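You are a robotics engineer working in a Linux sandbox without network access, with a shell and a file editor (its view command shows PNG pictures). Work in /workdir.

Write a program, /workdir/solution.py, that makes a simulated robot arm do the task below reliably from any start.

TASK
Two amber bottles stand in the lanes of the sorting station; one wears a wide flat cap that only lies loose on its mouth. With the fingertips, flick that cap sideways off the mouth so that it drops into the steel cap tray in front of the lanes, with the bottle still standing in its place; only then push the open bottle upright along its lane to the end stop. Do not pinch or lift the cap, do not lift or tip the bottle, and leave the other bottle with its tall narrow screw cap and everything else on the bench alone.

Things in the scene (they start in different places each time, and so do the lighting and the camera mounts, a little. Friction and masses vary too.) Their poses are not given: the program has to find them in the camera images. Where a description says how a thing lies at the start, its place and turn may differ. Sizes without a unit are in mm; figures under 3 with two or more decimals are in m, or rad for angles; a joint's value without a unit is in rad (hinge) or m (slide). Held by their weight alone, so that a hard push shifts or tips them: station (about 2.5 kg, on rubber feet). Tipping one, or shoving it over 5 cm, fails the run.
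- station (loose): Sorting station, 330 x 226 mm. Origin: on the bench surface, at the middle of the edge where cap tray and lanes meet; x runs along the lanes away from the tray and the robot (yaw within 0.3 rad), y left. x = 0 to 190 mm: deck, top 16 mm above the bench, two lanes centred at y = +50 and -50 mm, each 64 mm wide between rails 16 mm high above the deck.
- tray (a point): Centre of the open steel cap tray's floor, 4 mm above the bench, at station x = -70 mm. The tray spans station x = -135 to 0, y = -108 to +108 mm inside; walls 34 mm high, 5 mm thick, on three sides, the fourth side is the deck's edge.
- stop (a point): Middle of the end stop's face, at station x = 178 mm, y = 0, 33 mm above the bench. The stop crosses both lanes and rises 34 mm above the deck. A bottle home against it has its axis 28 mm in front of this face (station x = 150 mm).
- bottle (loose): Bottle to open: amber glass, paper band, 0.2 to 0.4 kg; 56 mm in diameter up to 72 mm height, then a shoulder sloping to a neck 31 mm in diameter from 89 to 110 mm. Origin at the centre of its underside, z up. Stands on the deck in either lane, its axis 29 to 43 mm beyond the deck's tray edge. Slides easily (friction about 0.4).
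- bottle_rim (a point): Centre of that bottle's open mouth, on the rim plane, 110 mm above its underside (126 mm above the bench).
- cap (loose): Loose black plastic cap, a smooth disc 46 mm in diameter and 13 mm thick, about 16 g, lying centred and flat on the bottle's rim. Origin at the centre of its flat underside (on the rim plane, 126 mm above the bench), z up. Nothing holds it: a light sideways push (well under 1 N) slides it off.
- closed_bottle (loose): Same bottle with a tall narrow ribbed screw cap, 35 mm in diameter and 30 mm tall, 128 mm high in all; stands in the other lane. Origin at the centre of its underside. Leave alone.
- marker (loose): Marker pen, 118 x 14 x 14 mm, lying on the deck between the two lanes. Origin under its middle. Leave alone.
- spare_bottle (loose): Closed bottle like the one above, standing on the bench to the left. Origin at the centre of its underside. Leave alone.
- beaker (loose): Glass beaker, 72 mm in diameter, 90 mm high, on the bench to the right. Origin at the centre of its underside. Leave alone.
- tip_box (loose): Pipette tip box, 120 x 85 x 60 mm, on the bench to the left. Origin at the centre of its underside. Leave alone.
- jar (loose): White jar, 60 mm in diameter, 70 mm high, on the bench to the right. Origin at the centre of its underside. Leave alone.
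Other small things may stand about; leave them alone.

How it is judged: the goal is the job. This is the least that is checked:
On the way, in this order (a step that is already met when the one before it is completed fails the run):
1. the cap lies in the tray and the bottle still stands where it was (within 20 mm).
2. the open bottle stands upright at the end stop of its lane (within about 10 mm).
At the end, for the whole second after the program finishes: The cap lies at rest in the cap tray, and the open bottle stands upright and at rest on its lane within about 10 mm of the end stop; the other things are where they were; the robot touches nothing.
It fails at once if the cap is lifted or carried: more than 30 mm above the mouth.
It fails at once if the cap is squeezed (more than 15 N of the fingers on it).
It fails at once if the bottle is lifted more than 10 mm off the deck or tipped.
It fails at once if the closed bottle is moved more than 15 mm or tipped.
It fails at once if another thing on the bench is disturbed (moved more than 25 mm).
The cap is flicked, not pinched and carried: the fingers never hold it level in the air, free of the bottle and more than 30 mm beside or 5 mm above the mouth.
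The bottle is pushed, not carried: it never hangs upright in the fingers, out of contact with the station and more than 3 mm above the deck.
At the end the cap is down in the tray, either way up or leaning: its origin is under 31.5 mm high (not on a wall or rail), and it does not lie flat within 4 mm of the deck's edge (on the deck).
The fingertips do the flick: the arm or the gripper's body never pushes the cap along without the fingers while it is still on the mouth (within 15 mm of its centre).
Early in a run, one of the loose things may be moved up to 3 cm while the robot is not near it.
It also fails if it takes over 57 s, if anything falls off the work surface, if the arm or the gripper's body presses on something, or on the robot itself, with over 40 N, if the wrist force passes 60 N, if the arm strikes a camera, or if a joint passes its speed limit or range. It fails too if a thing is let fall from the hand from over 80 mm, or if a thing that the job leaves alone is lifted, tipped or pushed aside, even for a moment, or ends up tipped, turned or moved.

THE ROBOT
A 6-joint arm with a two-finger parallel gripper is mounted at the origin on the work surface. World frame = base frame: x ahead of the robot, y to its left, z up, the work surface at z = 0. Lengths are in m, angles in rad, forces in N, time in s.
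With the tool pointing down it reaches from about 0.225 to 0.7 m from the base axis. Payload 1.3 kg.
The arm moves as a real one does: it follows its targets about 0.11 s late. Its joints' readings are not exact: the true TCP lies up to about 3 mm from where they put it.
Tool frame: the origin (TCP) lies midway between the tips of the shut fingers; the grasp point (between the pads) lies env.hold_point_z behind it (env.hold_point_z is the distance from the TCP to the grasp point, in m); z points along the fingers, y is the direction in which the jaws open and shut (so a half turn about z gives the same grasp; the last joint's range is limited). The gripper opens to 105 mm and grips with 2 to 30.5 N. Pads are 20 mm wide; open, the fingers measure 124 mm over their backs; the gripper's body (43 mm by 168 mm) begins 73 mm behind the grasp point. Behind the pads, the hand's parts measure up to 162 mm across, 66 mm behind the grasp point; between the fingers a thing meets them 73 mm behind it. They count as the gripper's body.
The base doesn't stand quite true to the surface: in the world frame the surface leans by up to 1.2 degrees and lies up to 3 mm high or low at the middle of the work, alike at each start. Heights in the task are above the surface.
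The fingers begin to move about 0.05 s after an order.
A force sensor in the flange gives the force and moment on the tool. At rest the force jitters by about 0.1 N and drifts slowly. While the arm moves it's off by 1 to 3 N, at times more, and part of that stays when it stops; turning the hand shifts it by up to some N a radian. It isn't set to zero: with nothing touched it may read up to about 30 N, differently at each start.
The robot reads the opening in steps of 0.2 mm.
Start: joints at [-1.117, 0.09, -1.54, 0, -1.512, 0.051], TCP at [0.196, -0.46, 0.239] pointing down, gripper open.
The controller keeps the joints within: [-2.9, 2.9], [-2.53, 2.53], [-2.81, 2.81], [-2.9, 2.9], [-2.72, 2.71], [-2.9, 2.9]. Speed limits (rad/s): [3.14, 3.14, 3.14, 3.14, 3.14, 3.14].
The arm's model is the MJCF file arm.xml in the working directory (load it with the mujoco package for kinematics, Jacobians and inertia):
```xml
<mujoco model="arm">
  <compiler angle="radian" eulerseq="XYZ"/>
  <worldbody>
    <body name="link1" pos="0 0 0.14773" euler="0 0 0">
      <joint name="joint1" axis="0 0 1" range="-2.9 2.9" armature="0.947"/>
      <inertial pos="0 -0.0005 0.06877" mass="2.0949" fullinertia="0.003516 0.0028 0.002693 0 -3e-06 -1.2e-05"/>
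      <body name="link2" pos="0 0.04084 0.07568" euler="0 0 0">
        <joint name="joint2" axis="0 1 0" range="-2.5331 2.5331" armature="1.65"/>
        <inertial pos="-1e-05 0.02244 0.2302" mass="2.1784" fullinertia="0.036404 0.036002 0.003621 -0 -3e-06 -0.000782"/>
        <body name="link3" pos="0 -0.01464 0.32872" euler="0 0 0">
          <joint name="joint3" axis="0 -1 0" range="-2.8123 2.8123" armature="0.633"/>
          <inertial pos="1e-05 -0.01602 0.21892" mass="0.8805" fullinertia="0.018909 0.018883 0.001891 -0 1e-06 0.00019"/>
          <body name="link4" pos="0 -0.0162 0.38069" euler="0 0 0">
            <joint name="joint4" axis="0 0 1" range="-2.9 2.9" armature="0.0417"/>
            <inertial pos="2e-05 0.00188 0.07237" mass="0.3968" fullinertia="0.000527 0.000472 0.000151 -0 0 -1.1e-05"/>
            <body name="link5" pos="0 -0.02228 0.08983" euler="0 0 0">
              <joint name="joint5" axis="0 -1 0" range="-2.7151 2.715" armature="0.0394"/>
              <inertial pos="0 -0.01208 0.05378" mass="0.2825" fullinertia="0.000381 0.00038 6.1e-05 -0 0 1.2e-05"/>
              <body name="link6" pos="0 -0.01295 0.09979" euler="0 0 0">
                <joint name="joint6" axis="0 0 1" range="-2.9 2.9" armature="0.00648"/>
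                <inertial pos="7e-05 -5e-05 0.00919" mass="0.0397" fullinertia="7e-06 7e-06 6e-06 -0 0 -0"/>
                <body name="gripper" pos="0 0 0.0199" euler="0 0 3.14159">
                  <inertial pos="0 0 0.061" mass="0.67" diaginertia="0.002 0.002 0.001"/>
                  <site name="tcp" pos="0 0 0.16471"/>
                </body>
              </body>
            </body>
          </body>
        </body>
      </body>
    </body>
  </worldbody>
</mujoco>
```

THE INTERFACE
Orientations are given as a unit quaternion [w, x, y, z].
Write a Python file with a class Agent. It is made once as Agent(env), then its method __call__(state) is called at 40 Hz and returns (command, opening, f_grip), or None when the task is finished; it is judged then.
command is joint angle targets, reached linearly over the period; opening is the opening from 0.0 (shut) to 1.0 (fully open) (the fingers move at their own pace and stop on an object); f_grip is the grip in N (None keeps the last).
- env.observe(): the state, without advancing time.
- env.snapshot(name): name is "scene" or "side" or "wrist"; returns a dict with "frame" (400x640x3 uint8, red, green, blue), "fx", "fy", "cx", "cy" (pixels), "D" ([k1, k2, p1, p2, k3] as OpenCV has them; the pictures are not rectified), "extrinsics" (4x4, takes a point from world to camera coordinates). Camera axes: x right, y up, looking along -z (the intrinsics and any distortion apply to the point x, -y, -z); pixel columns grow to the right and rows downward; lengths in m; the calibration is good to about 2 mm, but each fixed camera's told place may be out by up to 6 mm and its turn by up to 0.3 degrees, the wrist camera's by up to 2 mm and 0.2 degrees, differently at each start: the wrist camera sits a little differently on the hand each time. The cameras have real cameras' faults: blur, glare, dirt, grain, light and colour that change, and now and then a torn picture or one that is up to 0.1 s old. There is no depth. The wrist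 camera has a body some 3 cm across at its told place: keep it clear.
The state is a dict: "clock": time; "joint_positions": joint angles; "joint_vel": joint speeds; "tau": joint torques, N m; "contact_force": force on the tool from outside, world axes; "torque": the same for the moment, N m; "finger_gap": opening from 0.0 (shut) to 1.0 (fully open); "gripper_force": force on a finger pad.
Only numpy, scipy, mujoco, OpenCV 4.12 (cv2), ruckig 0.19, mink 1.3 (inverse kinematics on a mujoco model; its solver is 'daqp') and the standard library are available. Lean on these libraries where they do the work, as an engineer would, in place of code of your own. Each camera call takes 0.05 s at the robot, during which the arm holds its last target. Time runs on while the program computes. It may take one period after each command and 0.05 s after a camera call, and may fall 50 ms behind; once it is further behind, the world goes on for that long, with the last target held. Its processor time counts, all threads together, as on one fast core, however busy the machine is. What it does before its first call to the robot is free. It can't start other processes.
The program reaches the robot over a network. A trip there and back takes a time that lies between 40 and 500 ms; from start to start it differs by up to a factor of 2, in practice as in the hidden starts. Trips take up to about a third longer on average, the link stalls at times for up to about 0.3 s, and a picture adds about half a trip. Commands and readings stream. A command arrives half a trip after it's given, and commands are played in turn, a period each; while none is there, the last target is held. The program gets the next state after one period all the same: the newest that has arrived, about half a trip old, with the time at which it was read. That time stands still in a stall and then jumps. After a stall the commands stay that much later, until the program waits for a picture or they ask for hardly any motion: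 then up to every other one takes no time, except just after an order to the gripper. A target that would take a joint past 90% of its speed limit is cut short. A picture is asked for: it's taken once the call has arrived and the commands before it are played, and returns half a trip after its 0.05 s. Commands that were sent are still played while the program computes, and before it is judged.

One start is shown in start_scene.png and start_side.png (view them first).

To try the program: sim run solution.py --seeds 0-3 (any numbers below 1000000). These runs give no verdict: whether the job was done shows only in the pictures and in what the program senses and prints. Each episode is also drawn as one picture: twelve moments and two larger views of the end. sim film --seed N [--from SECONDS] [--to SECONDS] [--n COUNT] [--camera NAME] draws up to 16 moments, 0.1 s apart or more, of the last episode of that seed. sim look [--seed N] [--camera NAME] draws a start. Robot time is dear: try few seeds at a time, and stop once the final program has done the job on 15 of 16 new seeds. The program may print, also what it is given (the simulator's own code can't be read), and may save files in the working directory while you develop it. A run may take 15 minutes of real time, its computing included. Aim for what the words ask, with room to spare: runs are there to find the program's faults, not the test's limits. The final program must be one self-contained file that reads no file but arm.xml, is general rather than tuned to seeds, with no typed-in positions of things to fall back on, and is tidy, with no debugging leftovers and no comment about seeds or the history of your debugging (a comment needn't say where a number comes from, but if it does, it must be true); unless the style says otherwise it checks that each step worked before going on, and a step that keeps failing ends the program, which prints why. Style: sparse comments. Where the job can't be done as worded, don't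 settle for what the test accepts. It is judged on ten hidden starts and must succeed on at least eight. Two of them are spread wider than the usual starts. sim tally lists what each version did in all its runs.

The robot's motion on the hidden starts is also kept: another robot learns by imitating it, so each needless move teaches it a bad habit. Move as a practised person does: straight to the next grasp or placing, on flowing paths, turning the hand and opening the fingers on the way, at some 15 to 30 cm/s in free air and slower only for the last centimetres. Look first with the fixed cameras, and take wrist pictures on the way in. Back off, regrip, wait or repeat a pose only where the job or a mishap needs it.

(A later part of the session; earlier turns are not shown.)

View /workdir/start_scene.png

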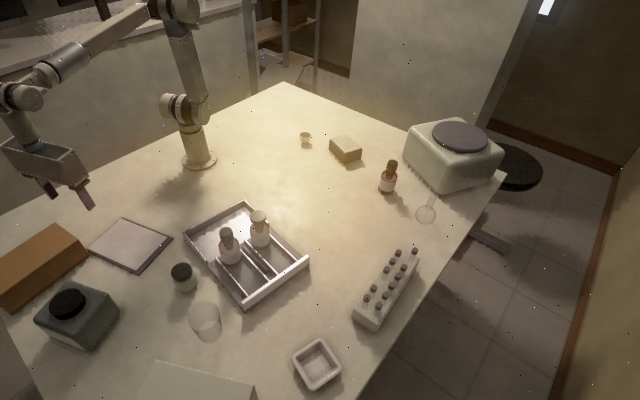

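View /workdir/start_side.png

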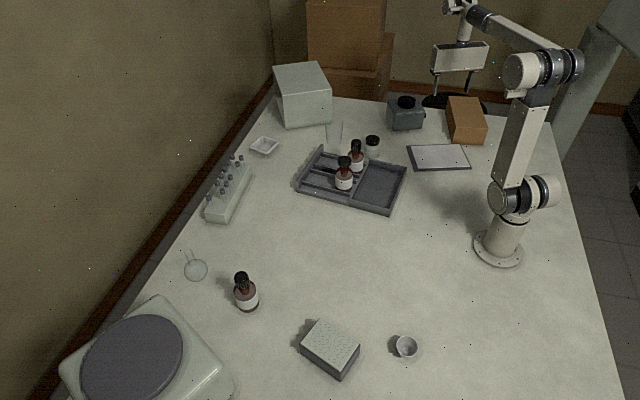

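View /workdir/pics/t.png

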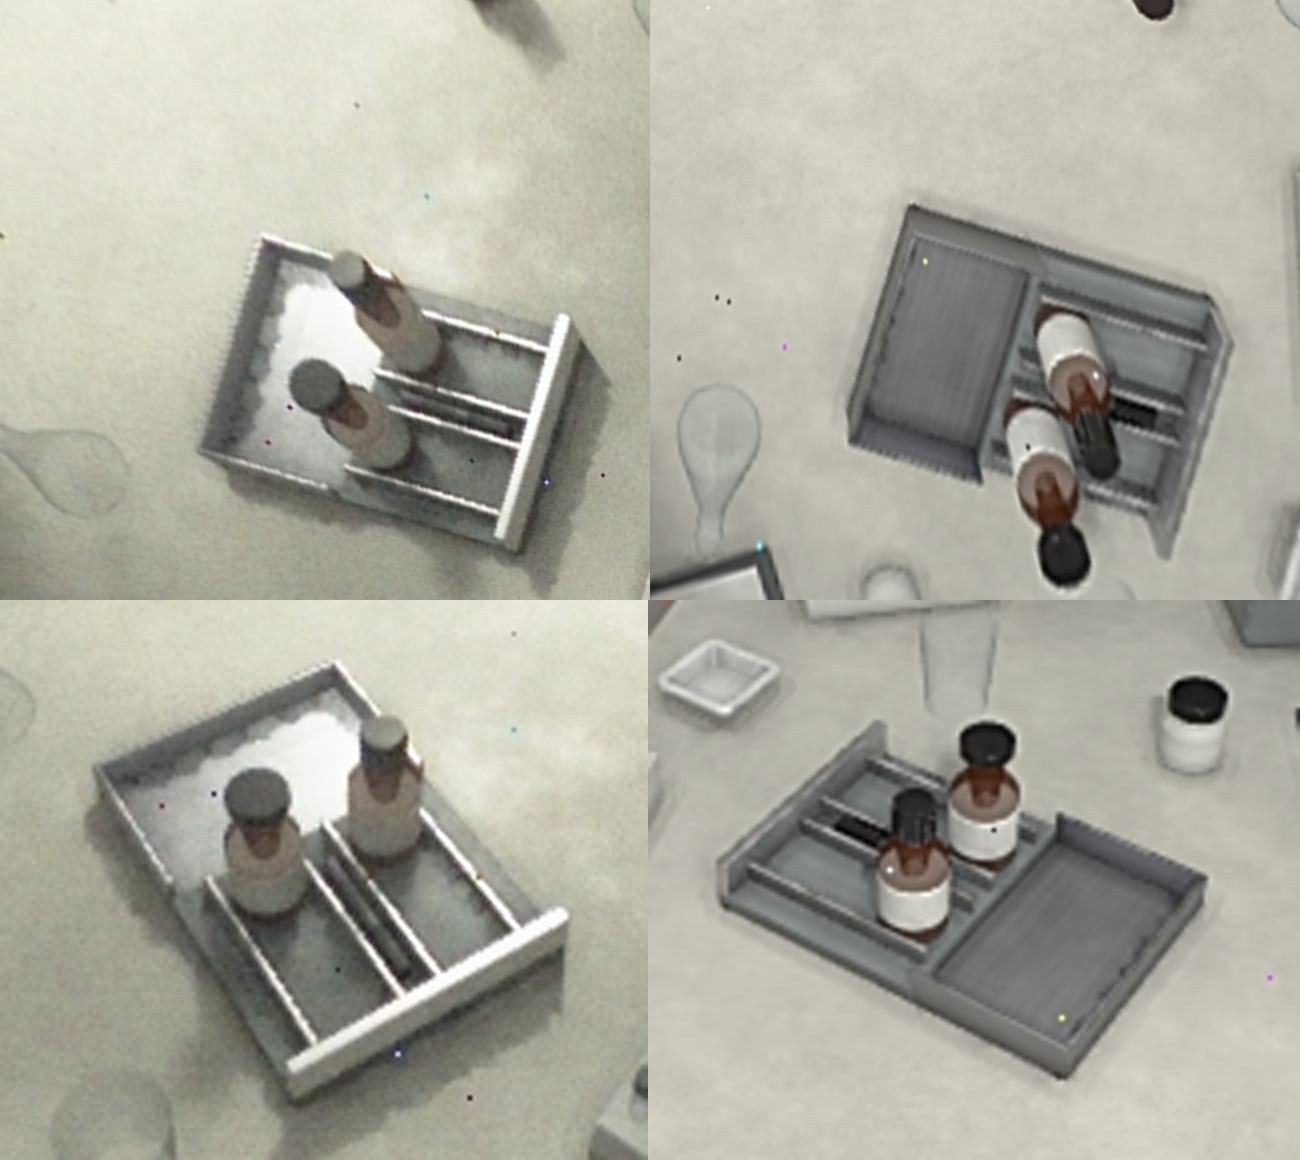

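```bash
cd /workdir; cat > dev/core.py <<'E'
import cv2
import mink
import mujoco
import numpy as np
from scipy.interpolate import BPoly
from scipy.optimize import least_squares, minimize
from scipy.spatial.transform import Rotation

cv2.setNumThreads(1)
DT = 0.025

# Station edges by height: (x0, y0, x1, y1), station frame.
def _both(*segs):
    return [(a, s * b, c, s * d) for a, b, c, d in segs for s in (1, -1)]

EDGES = {
    0.002: [(-.140, -.113, -.140, .113), (.190, -.113, .190, .113)] + _both((-.140, .113, .190, .113)),
    0.016: [(0, -.108, 0, .108)] + _both((0, .113, .178, .113)),
    0.033: [(-.1375, -.110, -.1375, .110)] + _both((-.1375, .1105, 0, .1105), (.06, .084, .178, .084), (.06, .016, .178, .016)),
    0.050: [(.178, -.113, .178, .113), (.190, -.113, .190, .113)],
}

def rot_z(a):
    c, s = np.cos(a), np.sin(a)
    return np.array([[c, -s, 0], [s, c, 0], [0, 0, 1]])

def to_world(station, p):
    return np.asarray(p) @ rot_z(station[3]).T + station[:3]

class View:
    def __init__(self, shot):
        self.R, self.t = shot["extrinsics"][:3, :3], shot["extrinsics"][:3, 3]
        self.eye = -self.R.T @ self.t
        self.f = np.array([shot["fx"], shot["fy"]])
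        self.c = np.array([shot["cx"], shot["cy"]])
        self.D = shot["D"]
        self.rgb = shot["frame"]
        gray = cv2.cvtColor(shot["frame"], cv2.COLOR_RGB2GRAY)
        med = cv2.medianBlur(gray, 3)
        self.gray = np.where(cv2.absdiff(gray, med) > 60, med, gray).astype(np.float32)
        self.log = np.log(self.gray + 0.15 * self.gray.mean() + 1)

    def project(self, p):
        q = p @ self.R.T + self.t
        x, y = -q[..., 0] / q[..., 2], q[..., 1] / q[..., 2]
        k1, k2, p1, p2, k3 = self.D
        r = np.minimum(x * x + y * y, 1.6)
        g = 1 + r * (k1 + r * (k2 + r * k3))
        return np.stack([x * g + 2 * p1 * x * y + p2 * (r + 2 * x * x),
                         y * g + 2 * p2 * x * y + p1 * (r + 2 * y * y)], -1) * self.f + self.c

    def sample(self, img, p):
        uv = self.project(p).astype(np.float32)
        return cv2.remap(img, uv, None, cv2.INTER_LINEAR, borderMode=cv2.BORDER_REPLICATE)

def search_station(views, centre, reach, yaws, cell):
    half = int(0.235 / cell)
    n = half + int(reach / cell)
    g = np.arange(-n, n + 1) * cell
    X, Y = np.meshgrid(centre[0] + g, centre[1] + g)
    fields = {}
    for z in EDGES:
        u = v = 0
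        for view in views:
            img = view.sample(cv2.GaussianBlur(view.log, (0,0), 0.6), np.stack([X, Y, np.full_like(X, z)], -1))
            gx, gy = cv2.Scharr(img, -1, 1, 0) / 32, cv2.Scharr(img, -1, 0, 1) / 32
            norm = gx * gx + gy * gy + 0.04 ** 2
            u, v = u + (gx * gx - gy * gy) / norm, v + 2 * gx * gy / norm
        fields[z] = cv2.GaussianBlur(u, (0, 0), 0.8), cv2.GaussianBlur(v, (0, 0), 0.8)
    best = (-np.inf, None)
    for yaw in yaws:
        score = 0; total = 0
        for z, segs in EDGES.items():
            K = np.zeros((2 * half + 1,) * 2, np.float32)
            for x0, y0, x1, y1 in segs:
                a, b = np.rint(np.array([[x0, y0], [x1, y1]]) @ rot_z(yaw)[:2, :2].T / cell * 16).astype(int) + 16 * half
                cv2.line(K, a, b, 1 if x0 == x1 else -1, shift=4)
            u, v = fields[z]
            score = score + cv2.matchTemplate(u * float(np.cos(2 * yaw)) + v * float(np.sin(2 * yaw)), K, cv2.TM_CCORR)
            total += np.abs(K).sum()
        _, top, _, (i, j) = cv2.minMaxLoc(score / total / len(views))
        if top > best[0]:
            best = top, np.array([X[0, i + half], Y[j + half, 0], 0, yaw])
    return best

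class Arm:
    def __init__(self):
        self.model = mujoco.MjModel.from_xml_path("arm.xml")
        self.conf = mink.Configuration(self.model)
        self.task = mink.FrameTask("tcp", "site", position_cost=1.0, orientation_cost=0.3)

    def fk(self, q):
        self.conf.update(q)
        T = self.conf.get_transform_frame_to_world("tcp", "site")
        return T.translation().copy(), T.rotation().as_matrix()

    def ik(self, p, R, q):
        self.conf.update(q)
        self.task.set_target(mink.SE3.from_rotation_and_translation(mink.SO3.from_matrix(R), p))
        for _ in range(3):
            self.conf.integrate_inplace(mink.solve_ik(self.conf, [self.task], 1.0, "daqp", damping=1e-6), 1.0)
        return self.conf.q.copy()

def hand_rotation(yaw, lean):
    """Tool y along the heading `yaw`; fingers point down and lean ahead by `lean`."""
    down = np.array([[0, -1, 0], [-1, 0, 0], [0, 0, -1.0]])
    return Rotation.from_euler("ZY", [yaw, -lean]).as_matrix() @ down
E
cat > dev/c.py <<'E'
import sys;sys.path.insert(0,'dev')
from core import *
import pickle,time
o=pickle.load(open('data/probe_0.pkl','rb'))
V=[View(s) for n,s,st in o[:2]]
for vs in (V,V[:1],V[1:]):
    t=time.time();print(search_station(vs,(.48,0),.22,np.arange(-.44,.45,.04),.004),time.time()-t)
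a=Arm();q=o[0][2]['joint_positions'];print(a.fk(q))
for y in np.linspace(.4,0,5):
    q=a.ik(np.array([.2+(.4-y),-y,.24]),hand_rotation(y,0),q);print(q)
E
python dev/c.py
```

```text
(0.47270989418029785, array([ 0.512, -0.08 ,  0.   , -0.28 ])) 0.18299150466918945
(0.48746156692504883, array([ 0.512, -0.084,  0.   , -0.28 ])) 0.15241050720214844
(0.4932502806186676, array([ 0.512, -0.076,  0.   , -0.28 ])) 0.14679527282714844
(array([ 0.19572575, -0.45936669,  0.23720943]), array([[ 3.91967890e-01, -9.19978231e-01, -1.10777972e-03],
       [-9.19974859e-01, -3.91969453e-01,  2.49146915e-03],
       [-2.72631319e-03,  4.25535884e-05, -9.99996283e-01]]))
[-1.05070275e+00 -7.07840037e-02 -1.69879687e+00 -4.07211926e-10
 -1.51357978e+00  1.20096227e-01]
[-7.25894932e-01 -1.41545949e-01 -1.76431342e+00 -2.82307034e-08
 -1.51882514e+00  5.44904069e-01]
[-4.07201966e-01 -7.07915567e-02 -1.69880396e+00  9.50268596e-09
 -1.51358021e+00  9.63597000e-01]
[-1.47893414e-01  1.20267231e-01 -1.50444393e+00  1.70422533e-08
 -1.51688142e+00  1.32290554e+00]
[ 4.20644084e-02  4.03105616e-01 -1.17063105e+00  1.50314223e-09
 -1.56785586e+00  1.61286337e+00]
```

```bash
cd /workdir; cat dev/core.py > dev/collect.py; cat >> dev/collect.py <<'E'
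import pickle,os
class Agent:
    def __init__(s, env):
        s.env=env; s.arm=Arm(); s.g=s.run(); s.out=[]; s.log=[]
    def __call__(s, st):
        s.st=st
        r=next(s.g,None)
        if r is not None: s.log.append((st,r[0]))
        return r
    def snap(s,n):
        d=s.env.snapshot(n); s.out.append((n,d,s.env.observe())); return View(d)
    def move(s,goal,T,hold=8):
        a=s.pose; n=int(T/DT)
        for k in range(1,n+1):
            u=k/n; u=u**3*(10-15*u+6*u*u); p=a+(goal-a)*u
            s.q=s.arm.ik(p[:3],hand_rotation(*p[3:]),s.q); yield s.q,0.0,10
        s.pose=goal
        for k in range(hold): yield s.q,0.0,10
    def run(s):
        s.q=s.st['joint_positions'].copy(); p,R=s.arm.fk(s.q)
        s.pose=np.r_[p,np.arctan2(-R[1,1],-R[0,1]),0]
        sc,S=search_station([s.snap('scene'),s.snap('side')],(.48,0),.22,np.arange(-.44,.45,.04),.004)
        print(sc,S)
        P=lambda *p: np.r_[to_world(S,p),S[3],0]
        yield from s.move(P(.09,0,.23),2.4); s.snap('wrist')
        yield from s.move(P(.11,-.05,.165),.8); s.snap('wrist')
        yield from s.move(P(.11,.05,.165),.8); s.snap('wrist')
        yield from s.move(P(-.0,.05,.2),.4,16); s.snap('wrist'); s.snap('scene'); s.snap('side')
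        pickle.dump((S,s.out,s.log),open('data/col_%d.pkl'%len(os.listdir('data')),'wb'))
E
sim run dev/collect.py --seeds 1-4; ls data pics
```

```text
seed 1: ran (9.3 s, 0.17 s of it while the program computed)
  peaks (forces smoothed over 0.04 s; joint_speed as a share of its limit): {'wrist_N': 1.87, 'joint_speed': 0.41}
  printed:
    0.5263460874557495 [0.508 0.032 0.    0.28 ]
seed 2: ran (10.23 s, 0.17 s of it while the program computed)
  peaks (forces smoothed over 0.04 s; joint_speed as a share of its limit): {'wrist_N': 2.11, 'joint_speed': 0.5}
  printed:
    0.4783538281917572 [ 0.54  -0.056  0.    -0.24 ]
seed 3: ran (9.5 s, 0.17 s of it while the program computed)
  peaks (forces smoothed over 0.04 s; joint_speed as a share of its limit): {'wrist_N': 2.09, 'joint_speed': 0.46}
  printed:
    0.508345365524292 [0.5   0.024 0.    0.04 ]
seed 4: ran (10.87 s, 0.16 s of it while the program computed)
  peaks (forces smoothed over 0.04 s; joint_speed as a share of its limit): {'wrist_N': 2.08, 'joint_speed': 0.56}
  printed:
    0.42848777770996094 [ 0.476  0.12   0.    -0.24 ]
seed 1 drawn, picture: /workdir/pics/film_5_1.png
seed 2 drawn, picture: /workdir/pics/film_5_2.png
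seed 3 drawn, picture: /workdir/pics/film_5_3.png
seed 4 drawn, picture: /workdir/pics/film_5_4.png
4 run
data:
col_1.pkl
col_2.pkl
col_3.pkl
col_4.pkl
probe_0.pkl

pics:
film_5_1.png
film_5_2.png
film_5_3.png
film_5_4.png
look_1.png
look_2.png
look_3.png
t.png
```

```bash
cd /workdir; cat > dev/d.py <<'E'
import sys;sys.path.insert(0,'dev')
from core import *
import pickle
np.set_printoptions(precision=4,suppress=True,linewidth=150)
a=Arm();rows=[]
for i in range(1,5):
    S,out,log=pickle.load(open(f'data/col_{i}.pkl','rb'))
    r=[]
    for n,s,st in out:
        if n=='wrist':
            r.append(s['frame']);p,R=a.fk(st['joint_positions']);print(i,R.T@(View(s).eye-p),st['clock'])
    rows.append(np.hstack(r[:3]))
cv2.imwrite('pics/t.png',np.vstack(rows)[...,::-1])
for st,q in log[-36:]:
    print(round(st['clock'],3),(a.fk(q)[0]-S[:3])@rot_z(S[3]),(a.fk(st['joint_positions'])[0]-S[:3])@rot_z(S[3]),st['contact_force'].round(1))
E
python dev/d.py
```

View /workdir/pics/t.png

View /workdir/pics/film_5_1.png

```text
1 [ 0.0714  0.0005 -0.1462] 3.5833
1 [ 0.0714  0.0003 -0.146 ] 4.8833
1 [ 0.0715  0.0002 -0.146 ] 6.2333
1 [ 0.0711  0.0001 -0.1462] 7.3417
2 [ 0.0715  0.0006 -0.1462] 3.8583
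2 [ 0.0715  0.0003 -0.1461] 5.3083
2 [ 0.0715  0.0004 -0.1457] 6.7667
2 [ 0.0712 -0.0005 -0.1452] 7.9833
3 [ 0.0715  0.0005 -0.1462] 3.6
3 [ 0.0714  0.0003 -0.1461] 4.925
3 [ 0.0715  0.0005 -0.146 ] 6.2917
3 [ 0.0714 -0.0003 -0.1456] 7.4167
4 [ 0.0718  0.0006 -0.1463] 4.3
4 [ 0.0715  0.0003 -0.146 ] 5.7417
4 [ 0.0715  0.0003 -0.1459] 7.2083
4 [ 0.0711 -0.0003 -0.1454] 8.5083
6.65 [0.11  0.05  0.165] [0.1098 0.0263 0.1642] [-8.   0.8 -2.3]
6.683 [0.11  0.05  0.165] [0.1098 0.0321 0.1641] [-8.6  1.  -2.5]
6.708 [0.11  0.05  0.165] [0.1097 0.0358 0.1641] [-7.9  0.8 -2.5]
6.733 [0.11  0.05  0.165] [0.1097 0.0391 0.1641] [-8.2  2.3 -2.2]
6.758 [0.1098 0.05   0.1651] [0.1097 0.0419 0.1641] [-8.1  1.8 -2.9]
7.233 [0.1082 0.05   0.1656] [0.11   0.0498 0.1648] [-7.8  0.4 -2.5]
7.275 [0.1046 0.05   0.1667] [0.11   0.0498 0.1649] [-8.   0.2 -2.3]
7.3 [0.0986 0.05   0.1686] [0.11   0.0498 0.1649] [-7.5  0.3 -2.4]
7.325 [0.0902 0.05   0.1713] [0.11   0.0498 0.1649] [-7.6  0.5 -2.3]
7.358 [0.0797 0.05   0.1746] [0.11   0.0498 0.1649] [-7.8  0.4 -2.5]
7.383 [0.0678 0.05   0.1784] [0.11   0.0498 0.1649] [-7.9  0.4 -2.7]
7.408 [0.055  0.05   0.1825] [0.11   0.0498 0.165 ] [-7.8  0.4 -2.6]
7.433 [0.0422 0.05   0.1866] [0.11   0.0498 0.1649] [-7.7  0.5 -2.5]
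7.45 [0.0303 0.05   0.1904] [0.11   0.0498 0.165 ] [-8.   0.3 -2.5]
7.475 [0.0198 0.05   0.1937] [0.1101 0.0498 0.165 ] [-7.7  0.6 -2.4]
7.5 [0.0114 0.05   0.1964] [0.1101 0.0498 0.165 ] [-7.9  0.6 -2.6]
7.525 [0.0054 0.05   0.1983] [0.1101 0.0498 0.165 ] [-7.6  0.3 -2.3]
7.558 [0.0018 0.05   0.1994] [0.11   0.0498 0.165 ] [-7.8  0.6 -2.6]
7.583 [0.0002 0.05   0.1999] [0.1101 0.0498 0.165 ] [-7.9  0.5 -2.7]
7.608 [0.   0.05 0.2 ] [0.1101 0.0498 0.165 ] [-7.8  0.4 -2.5]
7.633 [0.   0.05 0.2 ] [0.1099 0.05   0.165 ] [-7.   0.3 -2.7]
7.65 [0.   0.05 0.2 ] [0.1093 0.0501 0.1649] [-6.6  0.8 -2.5]
7.675 [0.   0.05 0.2 ] [0.1072 0.0501 0.165 ] [-5.8  0.8 -2.8]
7.7 [0.   0.05 0.2 ] [0.1035 0.05   0.1654] [-5.1  0.7 -2.8]
7.725 [0.   0.05 0.2 ] [0.0979 0.0499 0.1664] [-5.3  0.6 -3.2]
7.75 [0.   0.05 0.2 ] [0.0905 0.0498 0.1681] [-5.4  0.5 -3.5]
7.767 [0.   0.05 0.2 ] [0.0846 0.0498 0.1697] [-5.7 -0.8 -2.6]
7.792 [0.   0.05 0.2 ] [0.0746 0.0499 0.1726] [-5.3 -0.  -2.9]
7.817 [0.   0.05 0.2 ] [0.0639 0.0501 0.1762] [-6.7 -0.1 -3.4]
7.842 [0.   0.05 0.2 ] [0.0529 0.0505 0.1801] [-7.8  0.9 -2.8]
7.867 [0.   0.05 0.2 ] [0.0419 0.0507 0.1842] [-7.   1.8 -1.3]
7.892 [0.   0.05 0.2 ] [0.0318 0.051  0.1881] [-8.1  1.8 -2.4]
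7.917 [0.   0.05 0.2 ] [0.0231 0.0512 0.1916] [-9.2  3.1 -1.8]
7.942 [0.   0.05 0.2 ] [0.0161 0.0513 0.1946] [-10.    2.7  -2.2]
7.983 [0.   0.05 0.2 ] [0.0084 0.0516 0.1981] [-9.5  2.3 -2. ]
8.008 [0.   0.05 0.2 ] [0.0057 0.0517 0.1993] [-8.9  1.8 -1.8]
```

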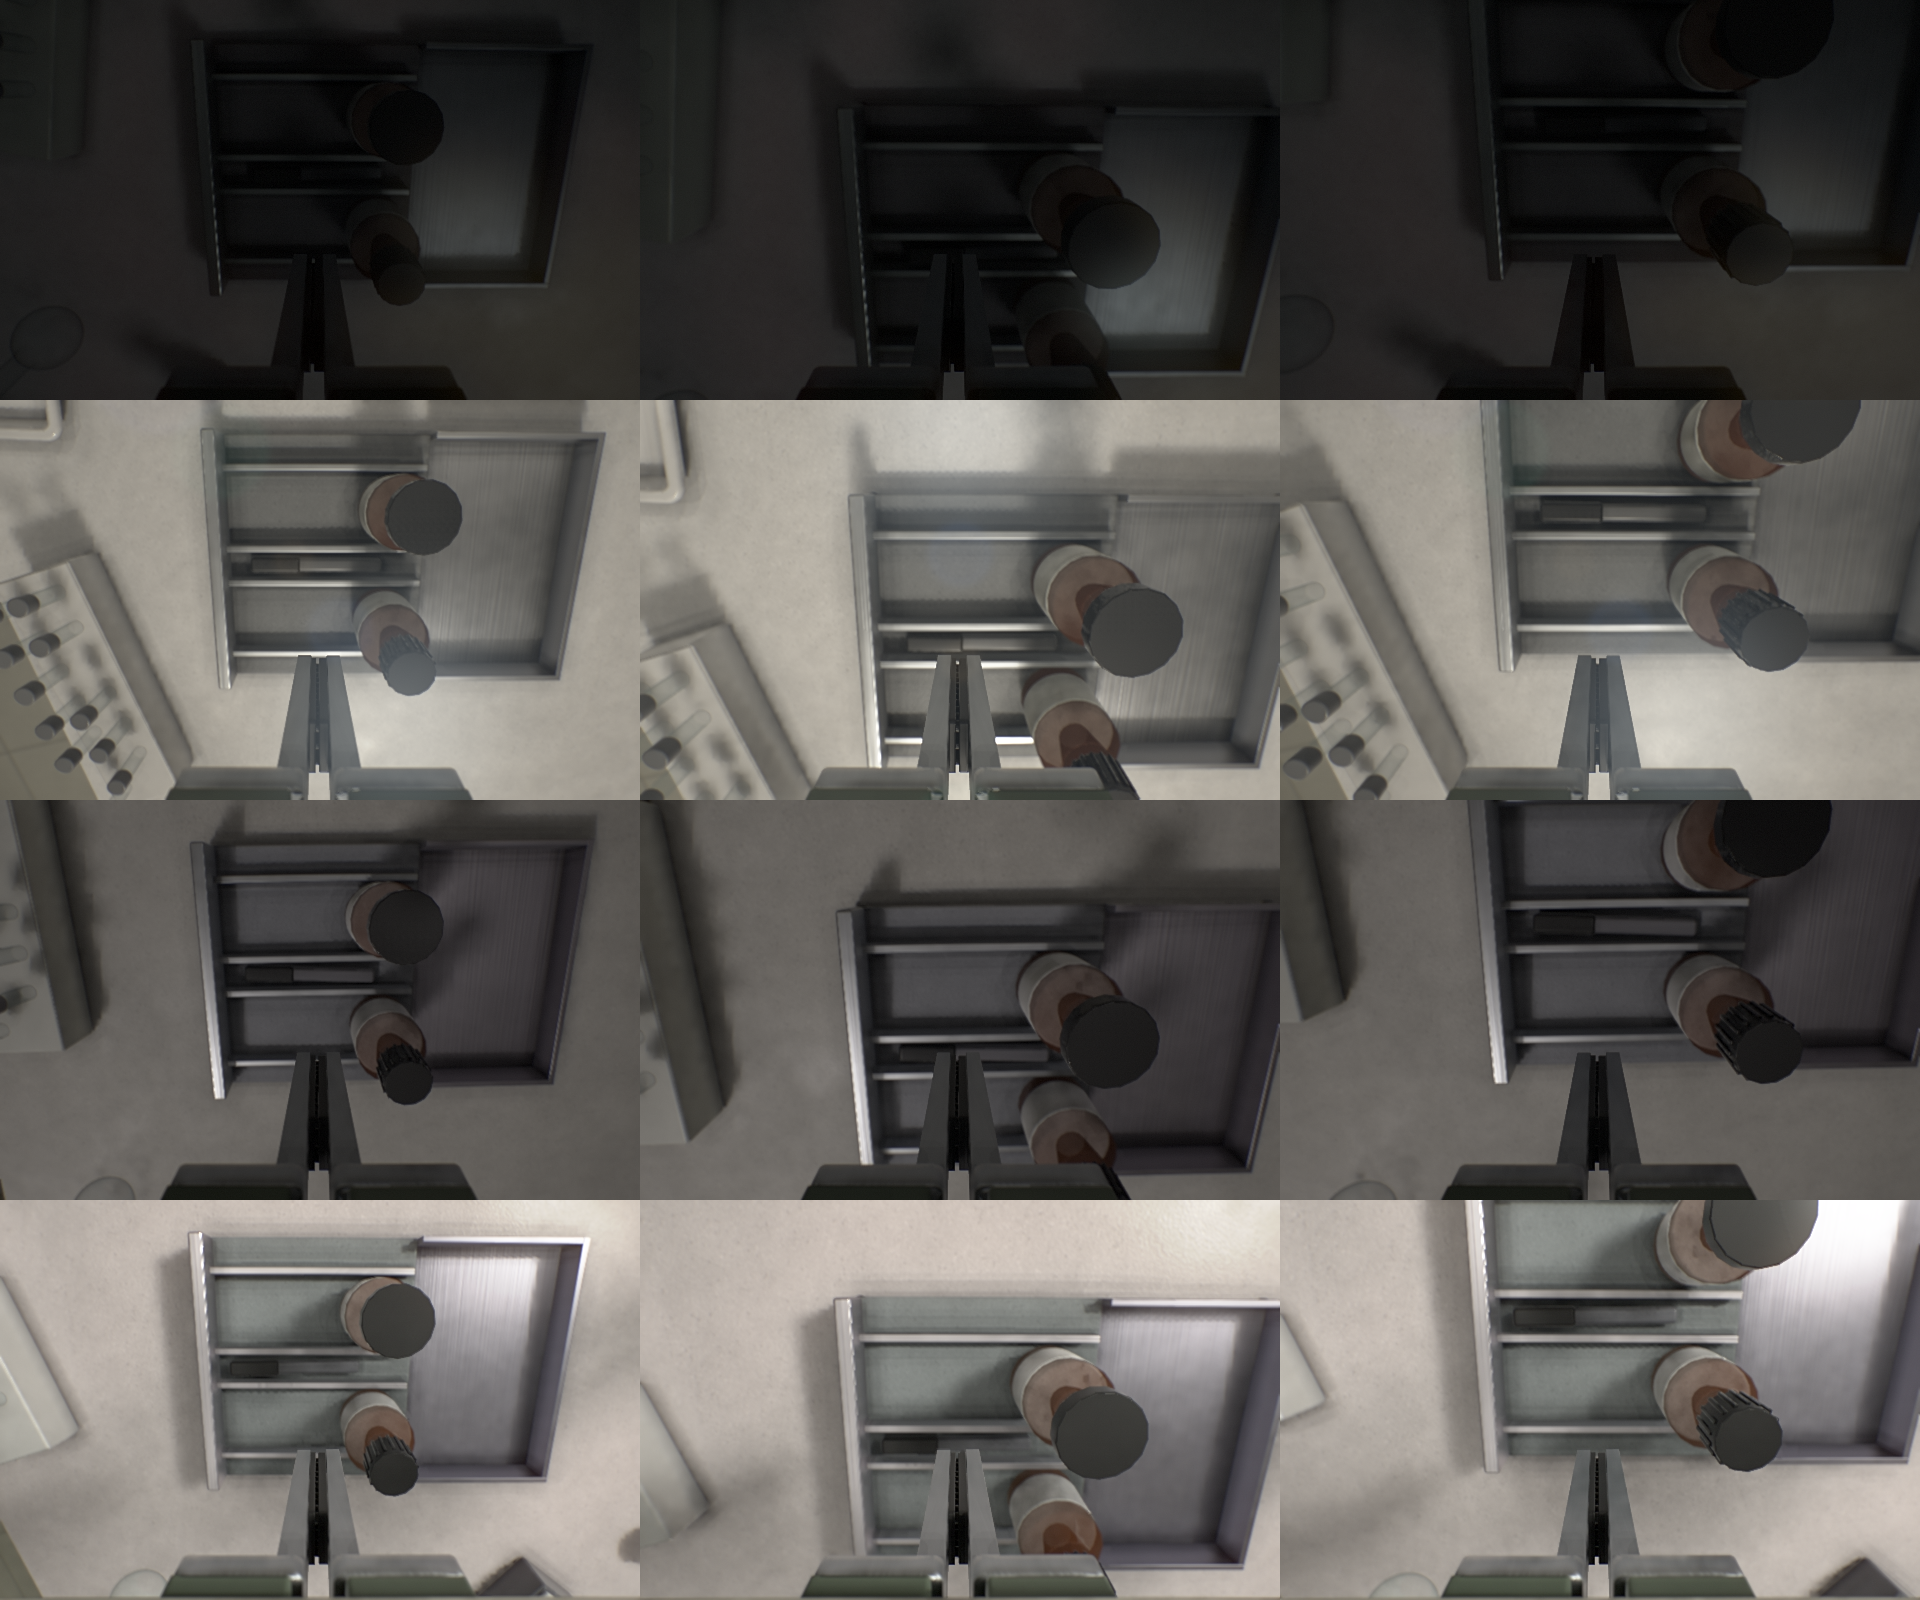

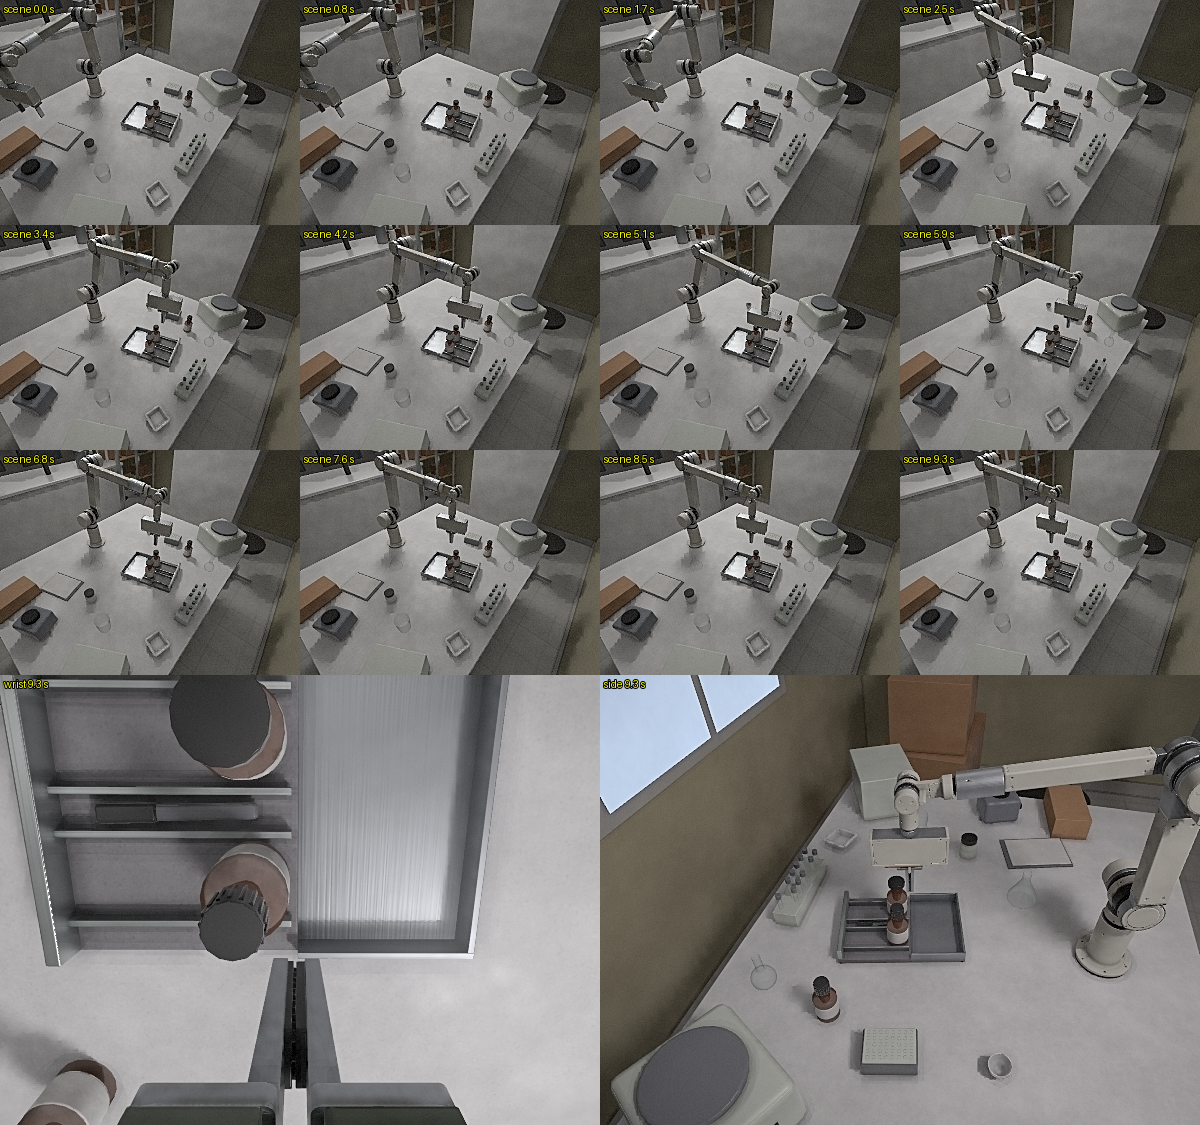

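```bash
cd /workdir; cat > dev/e.py <<'E'
import sys;sys.path.insert(0,'dev')
from core import *
import pickle,time
np.set_printoptions(precision=4,suppress=True,linewidth=150)
def both(*s): return [(a,k*b,c,k*d,z) for a,b,c,d,z in s for k in(1,-1)]
L=[(-.14,-.11,-.14,.11,.034),(-.135,-.105,-.135,.105,.034),(.178,-.11,.178,.11,.05),(.19,-.11,.19,.11,.05),(0,-.105,0,.105,.016)]+both((-.135,.108,0,.108,.034),(-.135,.113,0,.113,.034),*[(.07,y,.175,y,.032) for y in(.014,.018,.082,.086)])
P=[];Tn=[];ID=[]
for i,(a,b,c,d,z) in enumerate(L):
    n=int(np.hypot(c-a,d-b)/.005);p=np.linspace([a,b,z],[c,d,z],n);P.append(p);Tn.append(np.tile([0,0.,0],(n,1))+([1,0,0] if a==c else [0,1,0]));ID+=[i]*n
P=np.vstack(P);N=np.vstack(Tn);ID=np.array(ID)
def W(x,p): return Rotation.from_euler('ZYX',[x[3],x[4],x[5]]).apply(p)+x[:3]
def resp(v,img,x,off=0,w=.0007):
    s=v.sample(img,W(x,np.vstack([P+N*(off-w),P+N*(off+w)])).reshape(2,-1,3));g=s[1]-s[0]
    return g*g/(g*g+.12**2)
rows=[]
for i in range(1,5):
    S,out,log=pickle.load(open(f'data/col_{i}.pkl','rb'))
    for k in (2,3,4,5):
        v=View(out[k][1]);sc,s=search_station([v],S,.04,S[3]+np.arange(-.06,.061,.02),.002)
        x=np.r_[s,0,0];sca=np.array([1,1,2,8,12,12])*.001
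        for sg,w in((2,.0015),(.7,.0007)):
            img=cv2.GaussianBlur(v.log,(0,0),sg)
            r=minimize(lambda d:-resp(v,img,x+d*sca,0,w).mean(),np.zeros(6),method='Nelder-Mead',options=dict(initial_simplex=np.vstack([np.zeros(6),np.eye(6)]),xatol=.05,fatol=1e-3));x=x+r.x*sca
        print(i,k,round(sc,2),s,x,round(-r.fun,2))
        if k==2:
            offs=np.arange(-.002,.0021,.00025);R=np.array([resp(v,img,x,o) for o in offs])
            print('   ',[round(offs[R[:,ID==j].mean(1).argmax()]*1e3,1).item() for j in range(len(L))])
            im=cv2.resize(np.clip(v.rgb*(120/v.rgb.mean()),0,255).astype(np.uint8)[:320,160:],None,fx=2,fy=2,interpolation=cv2.INTER_CUBIC)
            for u in v.project(W(x,P)): cv2.circle(im,np.rint((u-[160,0])*2+.5).astype(int),1,(255,0,0),-1)
            rows.append(im)
cv2.imwrite('pics/t.png',np.vstack([np.hstack(rows[:2]),np.hstack(rows[2:])])[...,::-1])
E
python dev/e.py
```

View /workdir/pics/t.png

```text
1 2 0.54 [0.508 0.032 0.    0.28 ] [ 0.5093  0.0307 -0.0015  0.2743 -0.01    0.0012] 0.57
    [0.3, 0.0, 0.7, -0.8, 0.3, 2.0, -0.2, -0.5, 0.0, 2.0, 0.5, -0.2, -1.0, -0.5, -0.5, 0.7, 0.0]
1 3 0.47 [0.508 0.032 0.    0.28 ] [ 0.5088  0.0305 -0.0021  0.2761 -0.0083  0.002 ] 0.48
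1 4 0.3 [0.508 0.036 0.    0.28 ] [ 0.5089  0.0367 -0.0062  0.2817 -0.0096  0.0504] 0.47
1 5 0.38 [0.51  0.034 0.    0.28 ] [ 0.508   0.0356 -0.0011  0.2721 -0.0249 -0.0068] 0.65
2 2 0.54 [ 0.53  -0.062  0.    -0.24 ] [ 0.5317 -0.0591 -0.0004 -0.2417 -0.0122  0.0022] 0.58
    [-0.2, 0.3, 0.5, -0.2, 0.0, -0.2, 0.0, 0.0, -0.2, -1.8, 1.3, 0.3, -1.0, -0.8, 0.0, 0.5, -1.2]
2 3 0.41 [ 0.53  -0.062  0.    -0.24 ] [ 0.5315 -0.0595  0.0001 -0.2439 -0.0153 -0.0003] 0.47
2 4 0.3 [ 0.532 -0.058  0.    -0.24 ] [ 0.5326 -0.0586 -0.0035 -0.2379 -0.0094  0.034 ] 0.36
2 5 0.37 [ 0.532 -0.056  0.    -0.24 ] [ 0.5318 -0.0588 -0.0008 -0.2411 -0.0075  0.0029] 0.45
3 2 0.54 [0.498 0.026 0.    0.04 ] [ 0.4995  0.0258 -0.0003  0.054  -0.0157 -0.003 ] 0.59
    [-0.5, 0.5, 1.0, -1.8, 0.7, -0.2, -0.8, 0.0, 0.7, -1.5, 1.5, 0.0, -0.5, -0.5, 0.3, 1.0, -1.5]
3 3 0.47 [0.498 0.026 0.    0.04 ] [ 0.4988  0.0254 -0.0001  0.0504 -0.0208 -0.0024] 0.49
3 4 0.3 [0.498 0.028 0.    0.06 ] [ 0.501   0.0311 -0.0057  0.0472  0.0237 -0.0306] 0.39
3 5 0.41 [0.5   0.024 0.    0.06 ] [ 0.4999  0.0264 -0.0006  0.0559 -0.0108 -0.0006] 0.57
4 2 0.53 [ 0.478  0.116  0.    -0.26 ] [ 0.4785  0.117  -0.0036 -0.2439 -0.0122  0.0074] 0.59
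    [0.0, 0.0, 1.3, -1.0, 0.3, -0.8, 0.0, 0.5, 0.5, -1.2, 1.7, 0.5, -0.2, 0.0, 0.5, 1.3, -1.2]
4 3 0.49 [ 0.478  0.116  0.    -0.26 ] [ 0.4777  0.1169 -0.003  -0.2468 -0.0177  0.0021] 0.48
4 4 0.3 [ 0.478  0.12   0.    -0.26 ] [ 0.4794  0.1172 -0.0063 -0.2411 -0.0137  0.0421] 0.39
4 5 0.39 [ 0.482  0.12   0.    -0.24 ] [ 0.4807  0.1222 -0.0035 -0.2447 -0.0019  0.0213] 0.44
```

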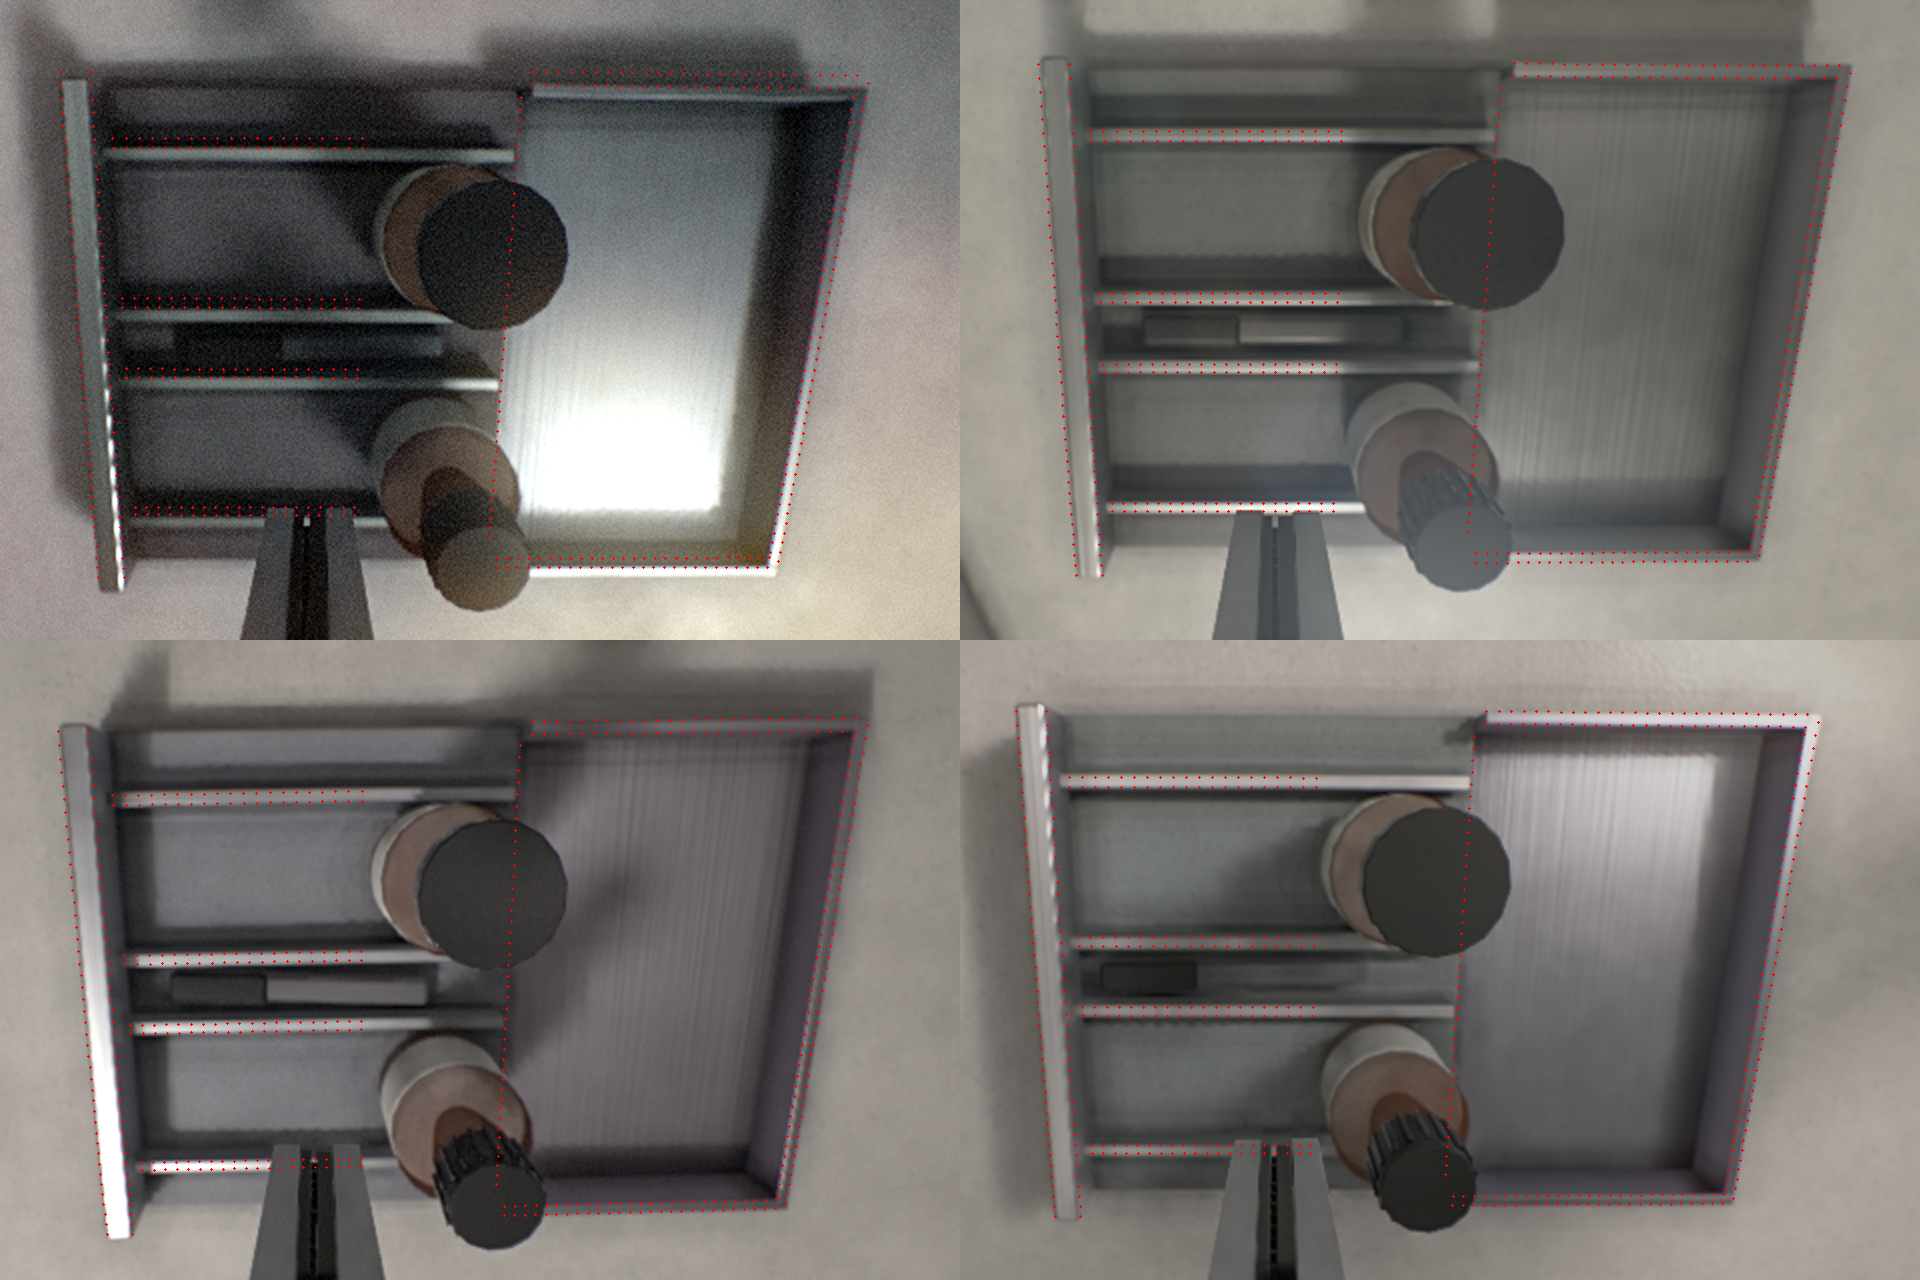

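```bash
cd /workdir; cat > dev/f.py <<'E'
import sys;sys.path.insert(0,'dev')
from core import *
import pickle,time
np.set_printoptions(precision=4,suppress=True,linewidth=150)
def both(*s): return [(a,k*b,c,k*d,z,k*p) for a,b,c,d,z,p in s for k in(1,-1)]
L=[(-.14,-.11,-.14,.11,.034,0),(-.135,-.105,-.135,.105,.034,0),(.178,-.11,.178,.11,.05,0),(.19,-.11,.19,.11,.05,0),(0,-.105,0,.105,.016,0)]+both((-.135,.108,0,.108,.034,0),(-.135,.113,0,.113,.034,0),*[(.07,y,.175,y,.032,p) for y,p in((.013,1),(.018,-1),(.082,1),(.087,-1))])
P=[];Tn=[];ID=[];POL=[]
for i,(a,b,c,d,z,pl) in enumerate(L):
    n=int(np.hypot(c-a,d-b)/.005);p=np.linspace([a,b,z],[c,d,z],n);P.append(p);Tn.append(np.tile([0,0.,0],(n,1))+([1,0,0] if a==c else [0,1,0]));ID+=[i]*n;POL+=[pl]*n
P=np.vstack(P);N=np.vstack(Tn);ID=np.array(ID);POL=np.array(POL)
def W(x,p): return Rotation.from_euler('ZYX',[x[3],x[4],x[5]]).apply(p)+x[:3]
def resp(v,img,x,off=0,w=.0007):
    s=v.sample(img,W(x,np.vstack([P+N*(off-w),P+N*(off+w)])).reshape(2,-1,3));g=s[1]-s[0]
    g=np.where(POL==0,abs(g),g*POL)
    return g/(abs(g)+.3)
def climb(f,x,step):
    n=len(x);r=minimize(lambda d:-f(x+d*step),np.zeros(n),method='Nelder-Mead',options=dict(initial_simplex=np.vstack([np.zeros(n),np.eye(n)]),xatol=.03,fatol=1e-3));return x+r.x*step,-r.fun
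A=np.linspace(0,2*np.pi,64,endpoint=False);RING=np.c_[np.cos(A),np.sin(A),0*A]
def capscore(v,img,c,r,h,w):
    c=np.asarray(c)[...,None,:]
    near=((v.eye-c)*RING).sum(-1)>r
    p=c+RING*r-near[...,None]*[0,0,h]
    g=v.sample(img,(p+RING*w).reshape(-1,64,3))-v.sample(img,(p-RING*w).reshape(-1,64,3))
    return (g/(abs(g)+.3)).mean(-1)
for i in range(1,5):
    S,out,log=pickle.load(open(f'data/col_{i}.pkl','rb'))
    rays=[]
    for k in (2,3,5):
        v=View(out[k][1])
        if k==2:
          sc,s=search_station([v],S,.04,S[3]+np.arange(-.06,.061,.02),.002)
          x=np.r_[s,0,0];sca=np.array([1,1,2,8,12,12])*.001
          for sg,w in((2,.0015),(.7,.0007)):
            img=cv2.GaussianBlur(v.log,(0,0),sg)
            x,f=climb(lambda x:resp(v,img,x,0,w).mean(),x,sca)
          print(i,k,round(sc,2),x,round(f,2))
          offs=np.arange(-.002,.0021,.00025);R=np.array([resp(v,img,x,o) for o in offs])
          print('   ',[round(offs[R[:,ID==j].mean(1).argmax()]*1e3,1).item() for j in range(len(L))])
        img=cv2.GaussianBlur(v.log,(0,0),1.);img0=cv2.GaussianBlur(v.log,(0,0),.6)
        for lane in(-.05,.05):
          for r,h,z in((.023,.013,.139),(.0175,.03,.144)):
            G=np.stack(np.meshgrid(np.arange(.02,.07,.0015),lane+np.arange(-.008,.0081,.0015),[z]),-1).reshape(-1,3)
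            C=W(x,G);s=capscore(v,img,C,r,h,.001);c=C[s.argmax()]
            if r>.02 and lane<0:
                c,f=climb(lambda c:capscore(v,img0,c,r,h,.0005)[0],c,np.array([.0007,.0007,.002]))
                rays.append((v.eye,(c-v.eye)/np.linalg.norm(c-v.eye)))
                print('     cap',k,c,Rotation.from_euler('ZYX',x[3:]).inv().apply(c-x[:3]),round(f,2),'depth',v.eye[2]-c[2])
            if k==2:print('       ',lane,r,s.max().round(2))
    M=[np.eye(3)-np.outer(d,d) for e,d in rays];print('   tri',np.linalg.solve(sum(M),sum(m@e for m,(e,d) in zip(M,rays))))
E
python dev/f.py
```

```text
1 2 0.54 [ 0.5079  0.0353 -0.0013  0.2728 -0.0148 -0.0035] 0.45
    [0.3, 0.0, 0.7, -0.5, 0.7, 0.0, 0.3, 0.0, 0.0, -0.2, 0.5, 0.3, -0.5, -0.2, 0.3, 0.5, -0.2]
     cap 2 [ 0.5536 -0.0047  0.1304] [ 0.0352 -0.0513  0.131 ] 0.52 depth 0.24590133591488383
        -0.05 0.023 0.51
        -0.05 0.0175 0.31
        0.05 0.023 0.25
        0.05 0.0175 0.37
     cap 3 [ 0.5526 -0.0039  0.1332] [ 0.0345 -0.0503  0.1338] 0.46 depth 0.1778951299405027
     cap 5 [ 0.5578 -0.0056  0.133 ] [ 0.0391 -0.0533  0.1335] 0.43 depth 0.213775461571036
   tri [ 0.5561 -0.0053  0.1398]
2 2 0.54 [ 0.5317 -0.0592 -0.0005 -0.2413 -0.0097  0.0022] 0.37
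    [-0.2, 0.3, 0.5, -0.2, 0.0, -0.2, 0.3, 0.0, 0.0, -0.5, 0.5, 0.5, -0.8, -0.5, 0.0, -0.2, -0.5]
     cap 2 [ 0.548  -0.1139  0.1268] [ 0.0301 -0.049   0.1272] 0.39 depth 0.24950070981645936
        -0.05 0.023 0.3
        -0.05 0.0175 0.24
        0.05 0.023 0.19
        0.05 0.0175 0.27
     cap 3 [ 0.5502 -0.1149  0.1353] [ 0.0326 -0.0494  0.1356] 0.31 depth 0.1757311004307632
     cap 5 [ 0.5523 -0.1174  0.1314] [ 0.0352 -0.0513  0.1317] 0.28 depth 0.2133916017663011
   tri [ 0.5513 -0.116   0.1386]
3 2 0.54 [ 0.4998  0.0259 -0.0004  0.0544 -0.0086 -0.0048] 0.37
    [-0.5, 0.5, 0.7, -1.5, 0.3, -0.2, -0.5, 0.0, 0.7, -0.5, 0.5, 0.3, -0.5, 0.0, 0.3, 1.0, -0.8]
     cap 2 [ 0.5357 -0.0231  0.1301] [ 0.0343 -0.0515  0.13  ] 0.44 depth 0.24613020859945725
        -0.05 0.023 0.41
        -0.05 0.0175 0.22
        0.05 0.023 0.27
        0.05 0.0175 0.44
     cap 3 [ 0.5344 -0.0213  0.1316] [ 0.0331 -0.0496  0.1315] 0.44 depth 0.17939531620041033
     cap 5 [ 0.5398 -0.0249  0.132 ] [ 0.0384 -0.0535  0.1318] 0.38 depth 0.21310944451198416
   tri [ 0.5381 -0.0241  0.1398]
4 2 0.53 [ 0.4785  0.1171 -0.0037 -0.2434 -0.0096  0.0051] 0.37
    [0.0, -0.2, 1.0, -0.8, 0.3, -0.8, 0.0, 0.5, 0.3, -0.2, 0.3, 0.5, -0.5, 0.0, 0.3, 0.5, -0.5]
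     cap 2 [0.5012 0.0602 0.1275] [ 0.037  -0.0491  0.1312] 0.5 depth 0.24873774438570528
        -0.05 0.023 0.46
        -0.05 0.0175 0.25
        0.05 0.023 0.24
        0.05 0.0175 0.4
     cap 3 [0.5006 0.0622 0.1293] [ 0.0359 -0.0473  0.133 ] 0.43 depth 0.1818557268185612
     cap 5 [0.5054 0.0571 0.1272] [ 0.0418 -0.051   0.1308] 0.32 depth 0.21792235353101103
   tri [0.5032 0.0588 0.1373]
```

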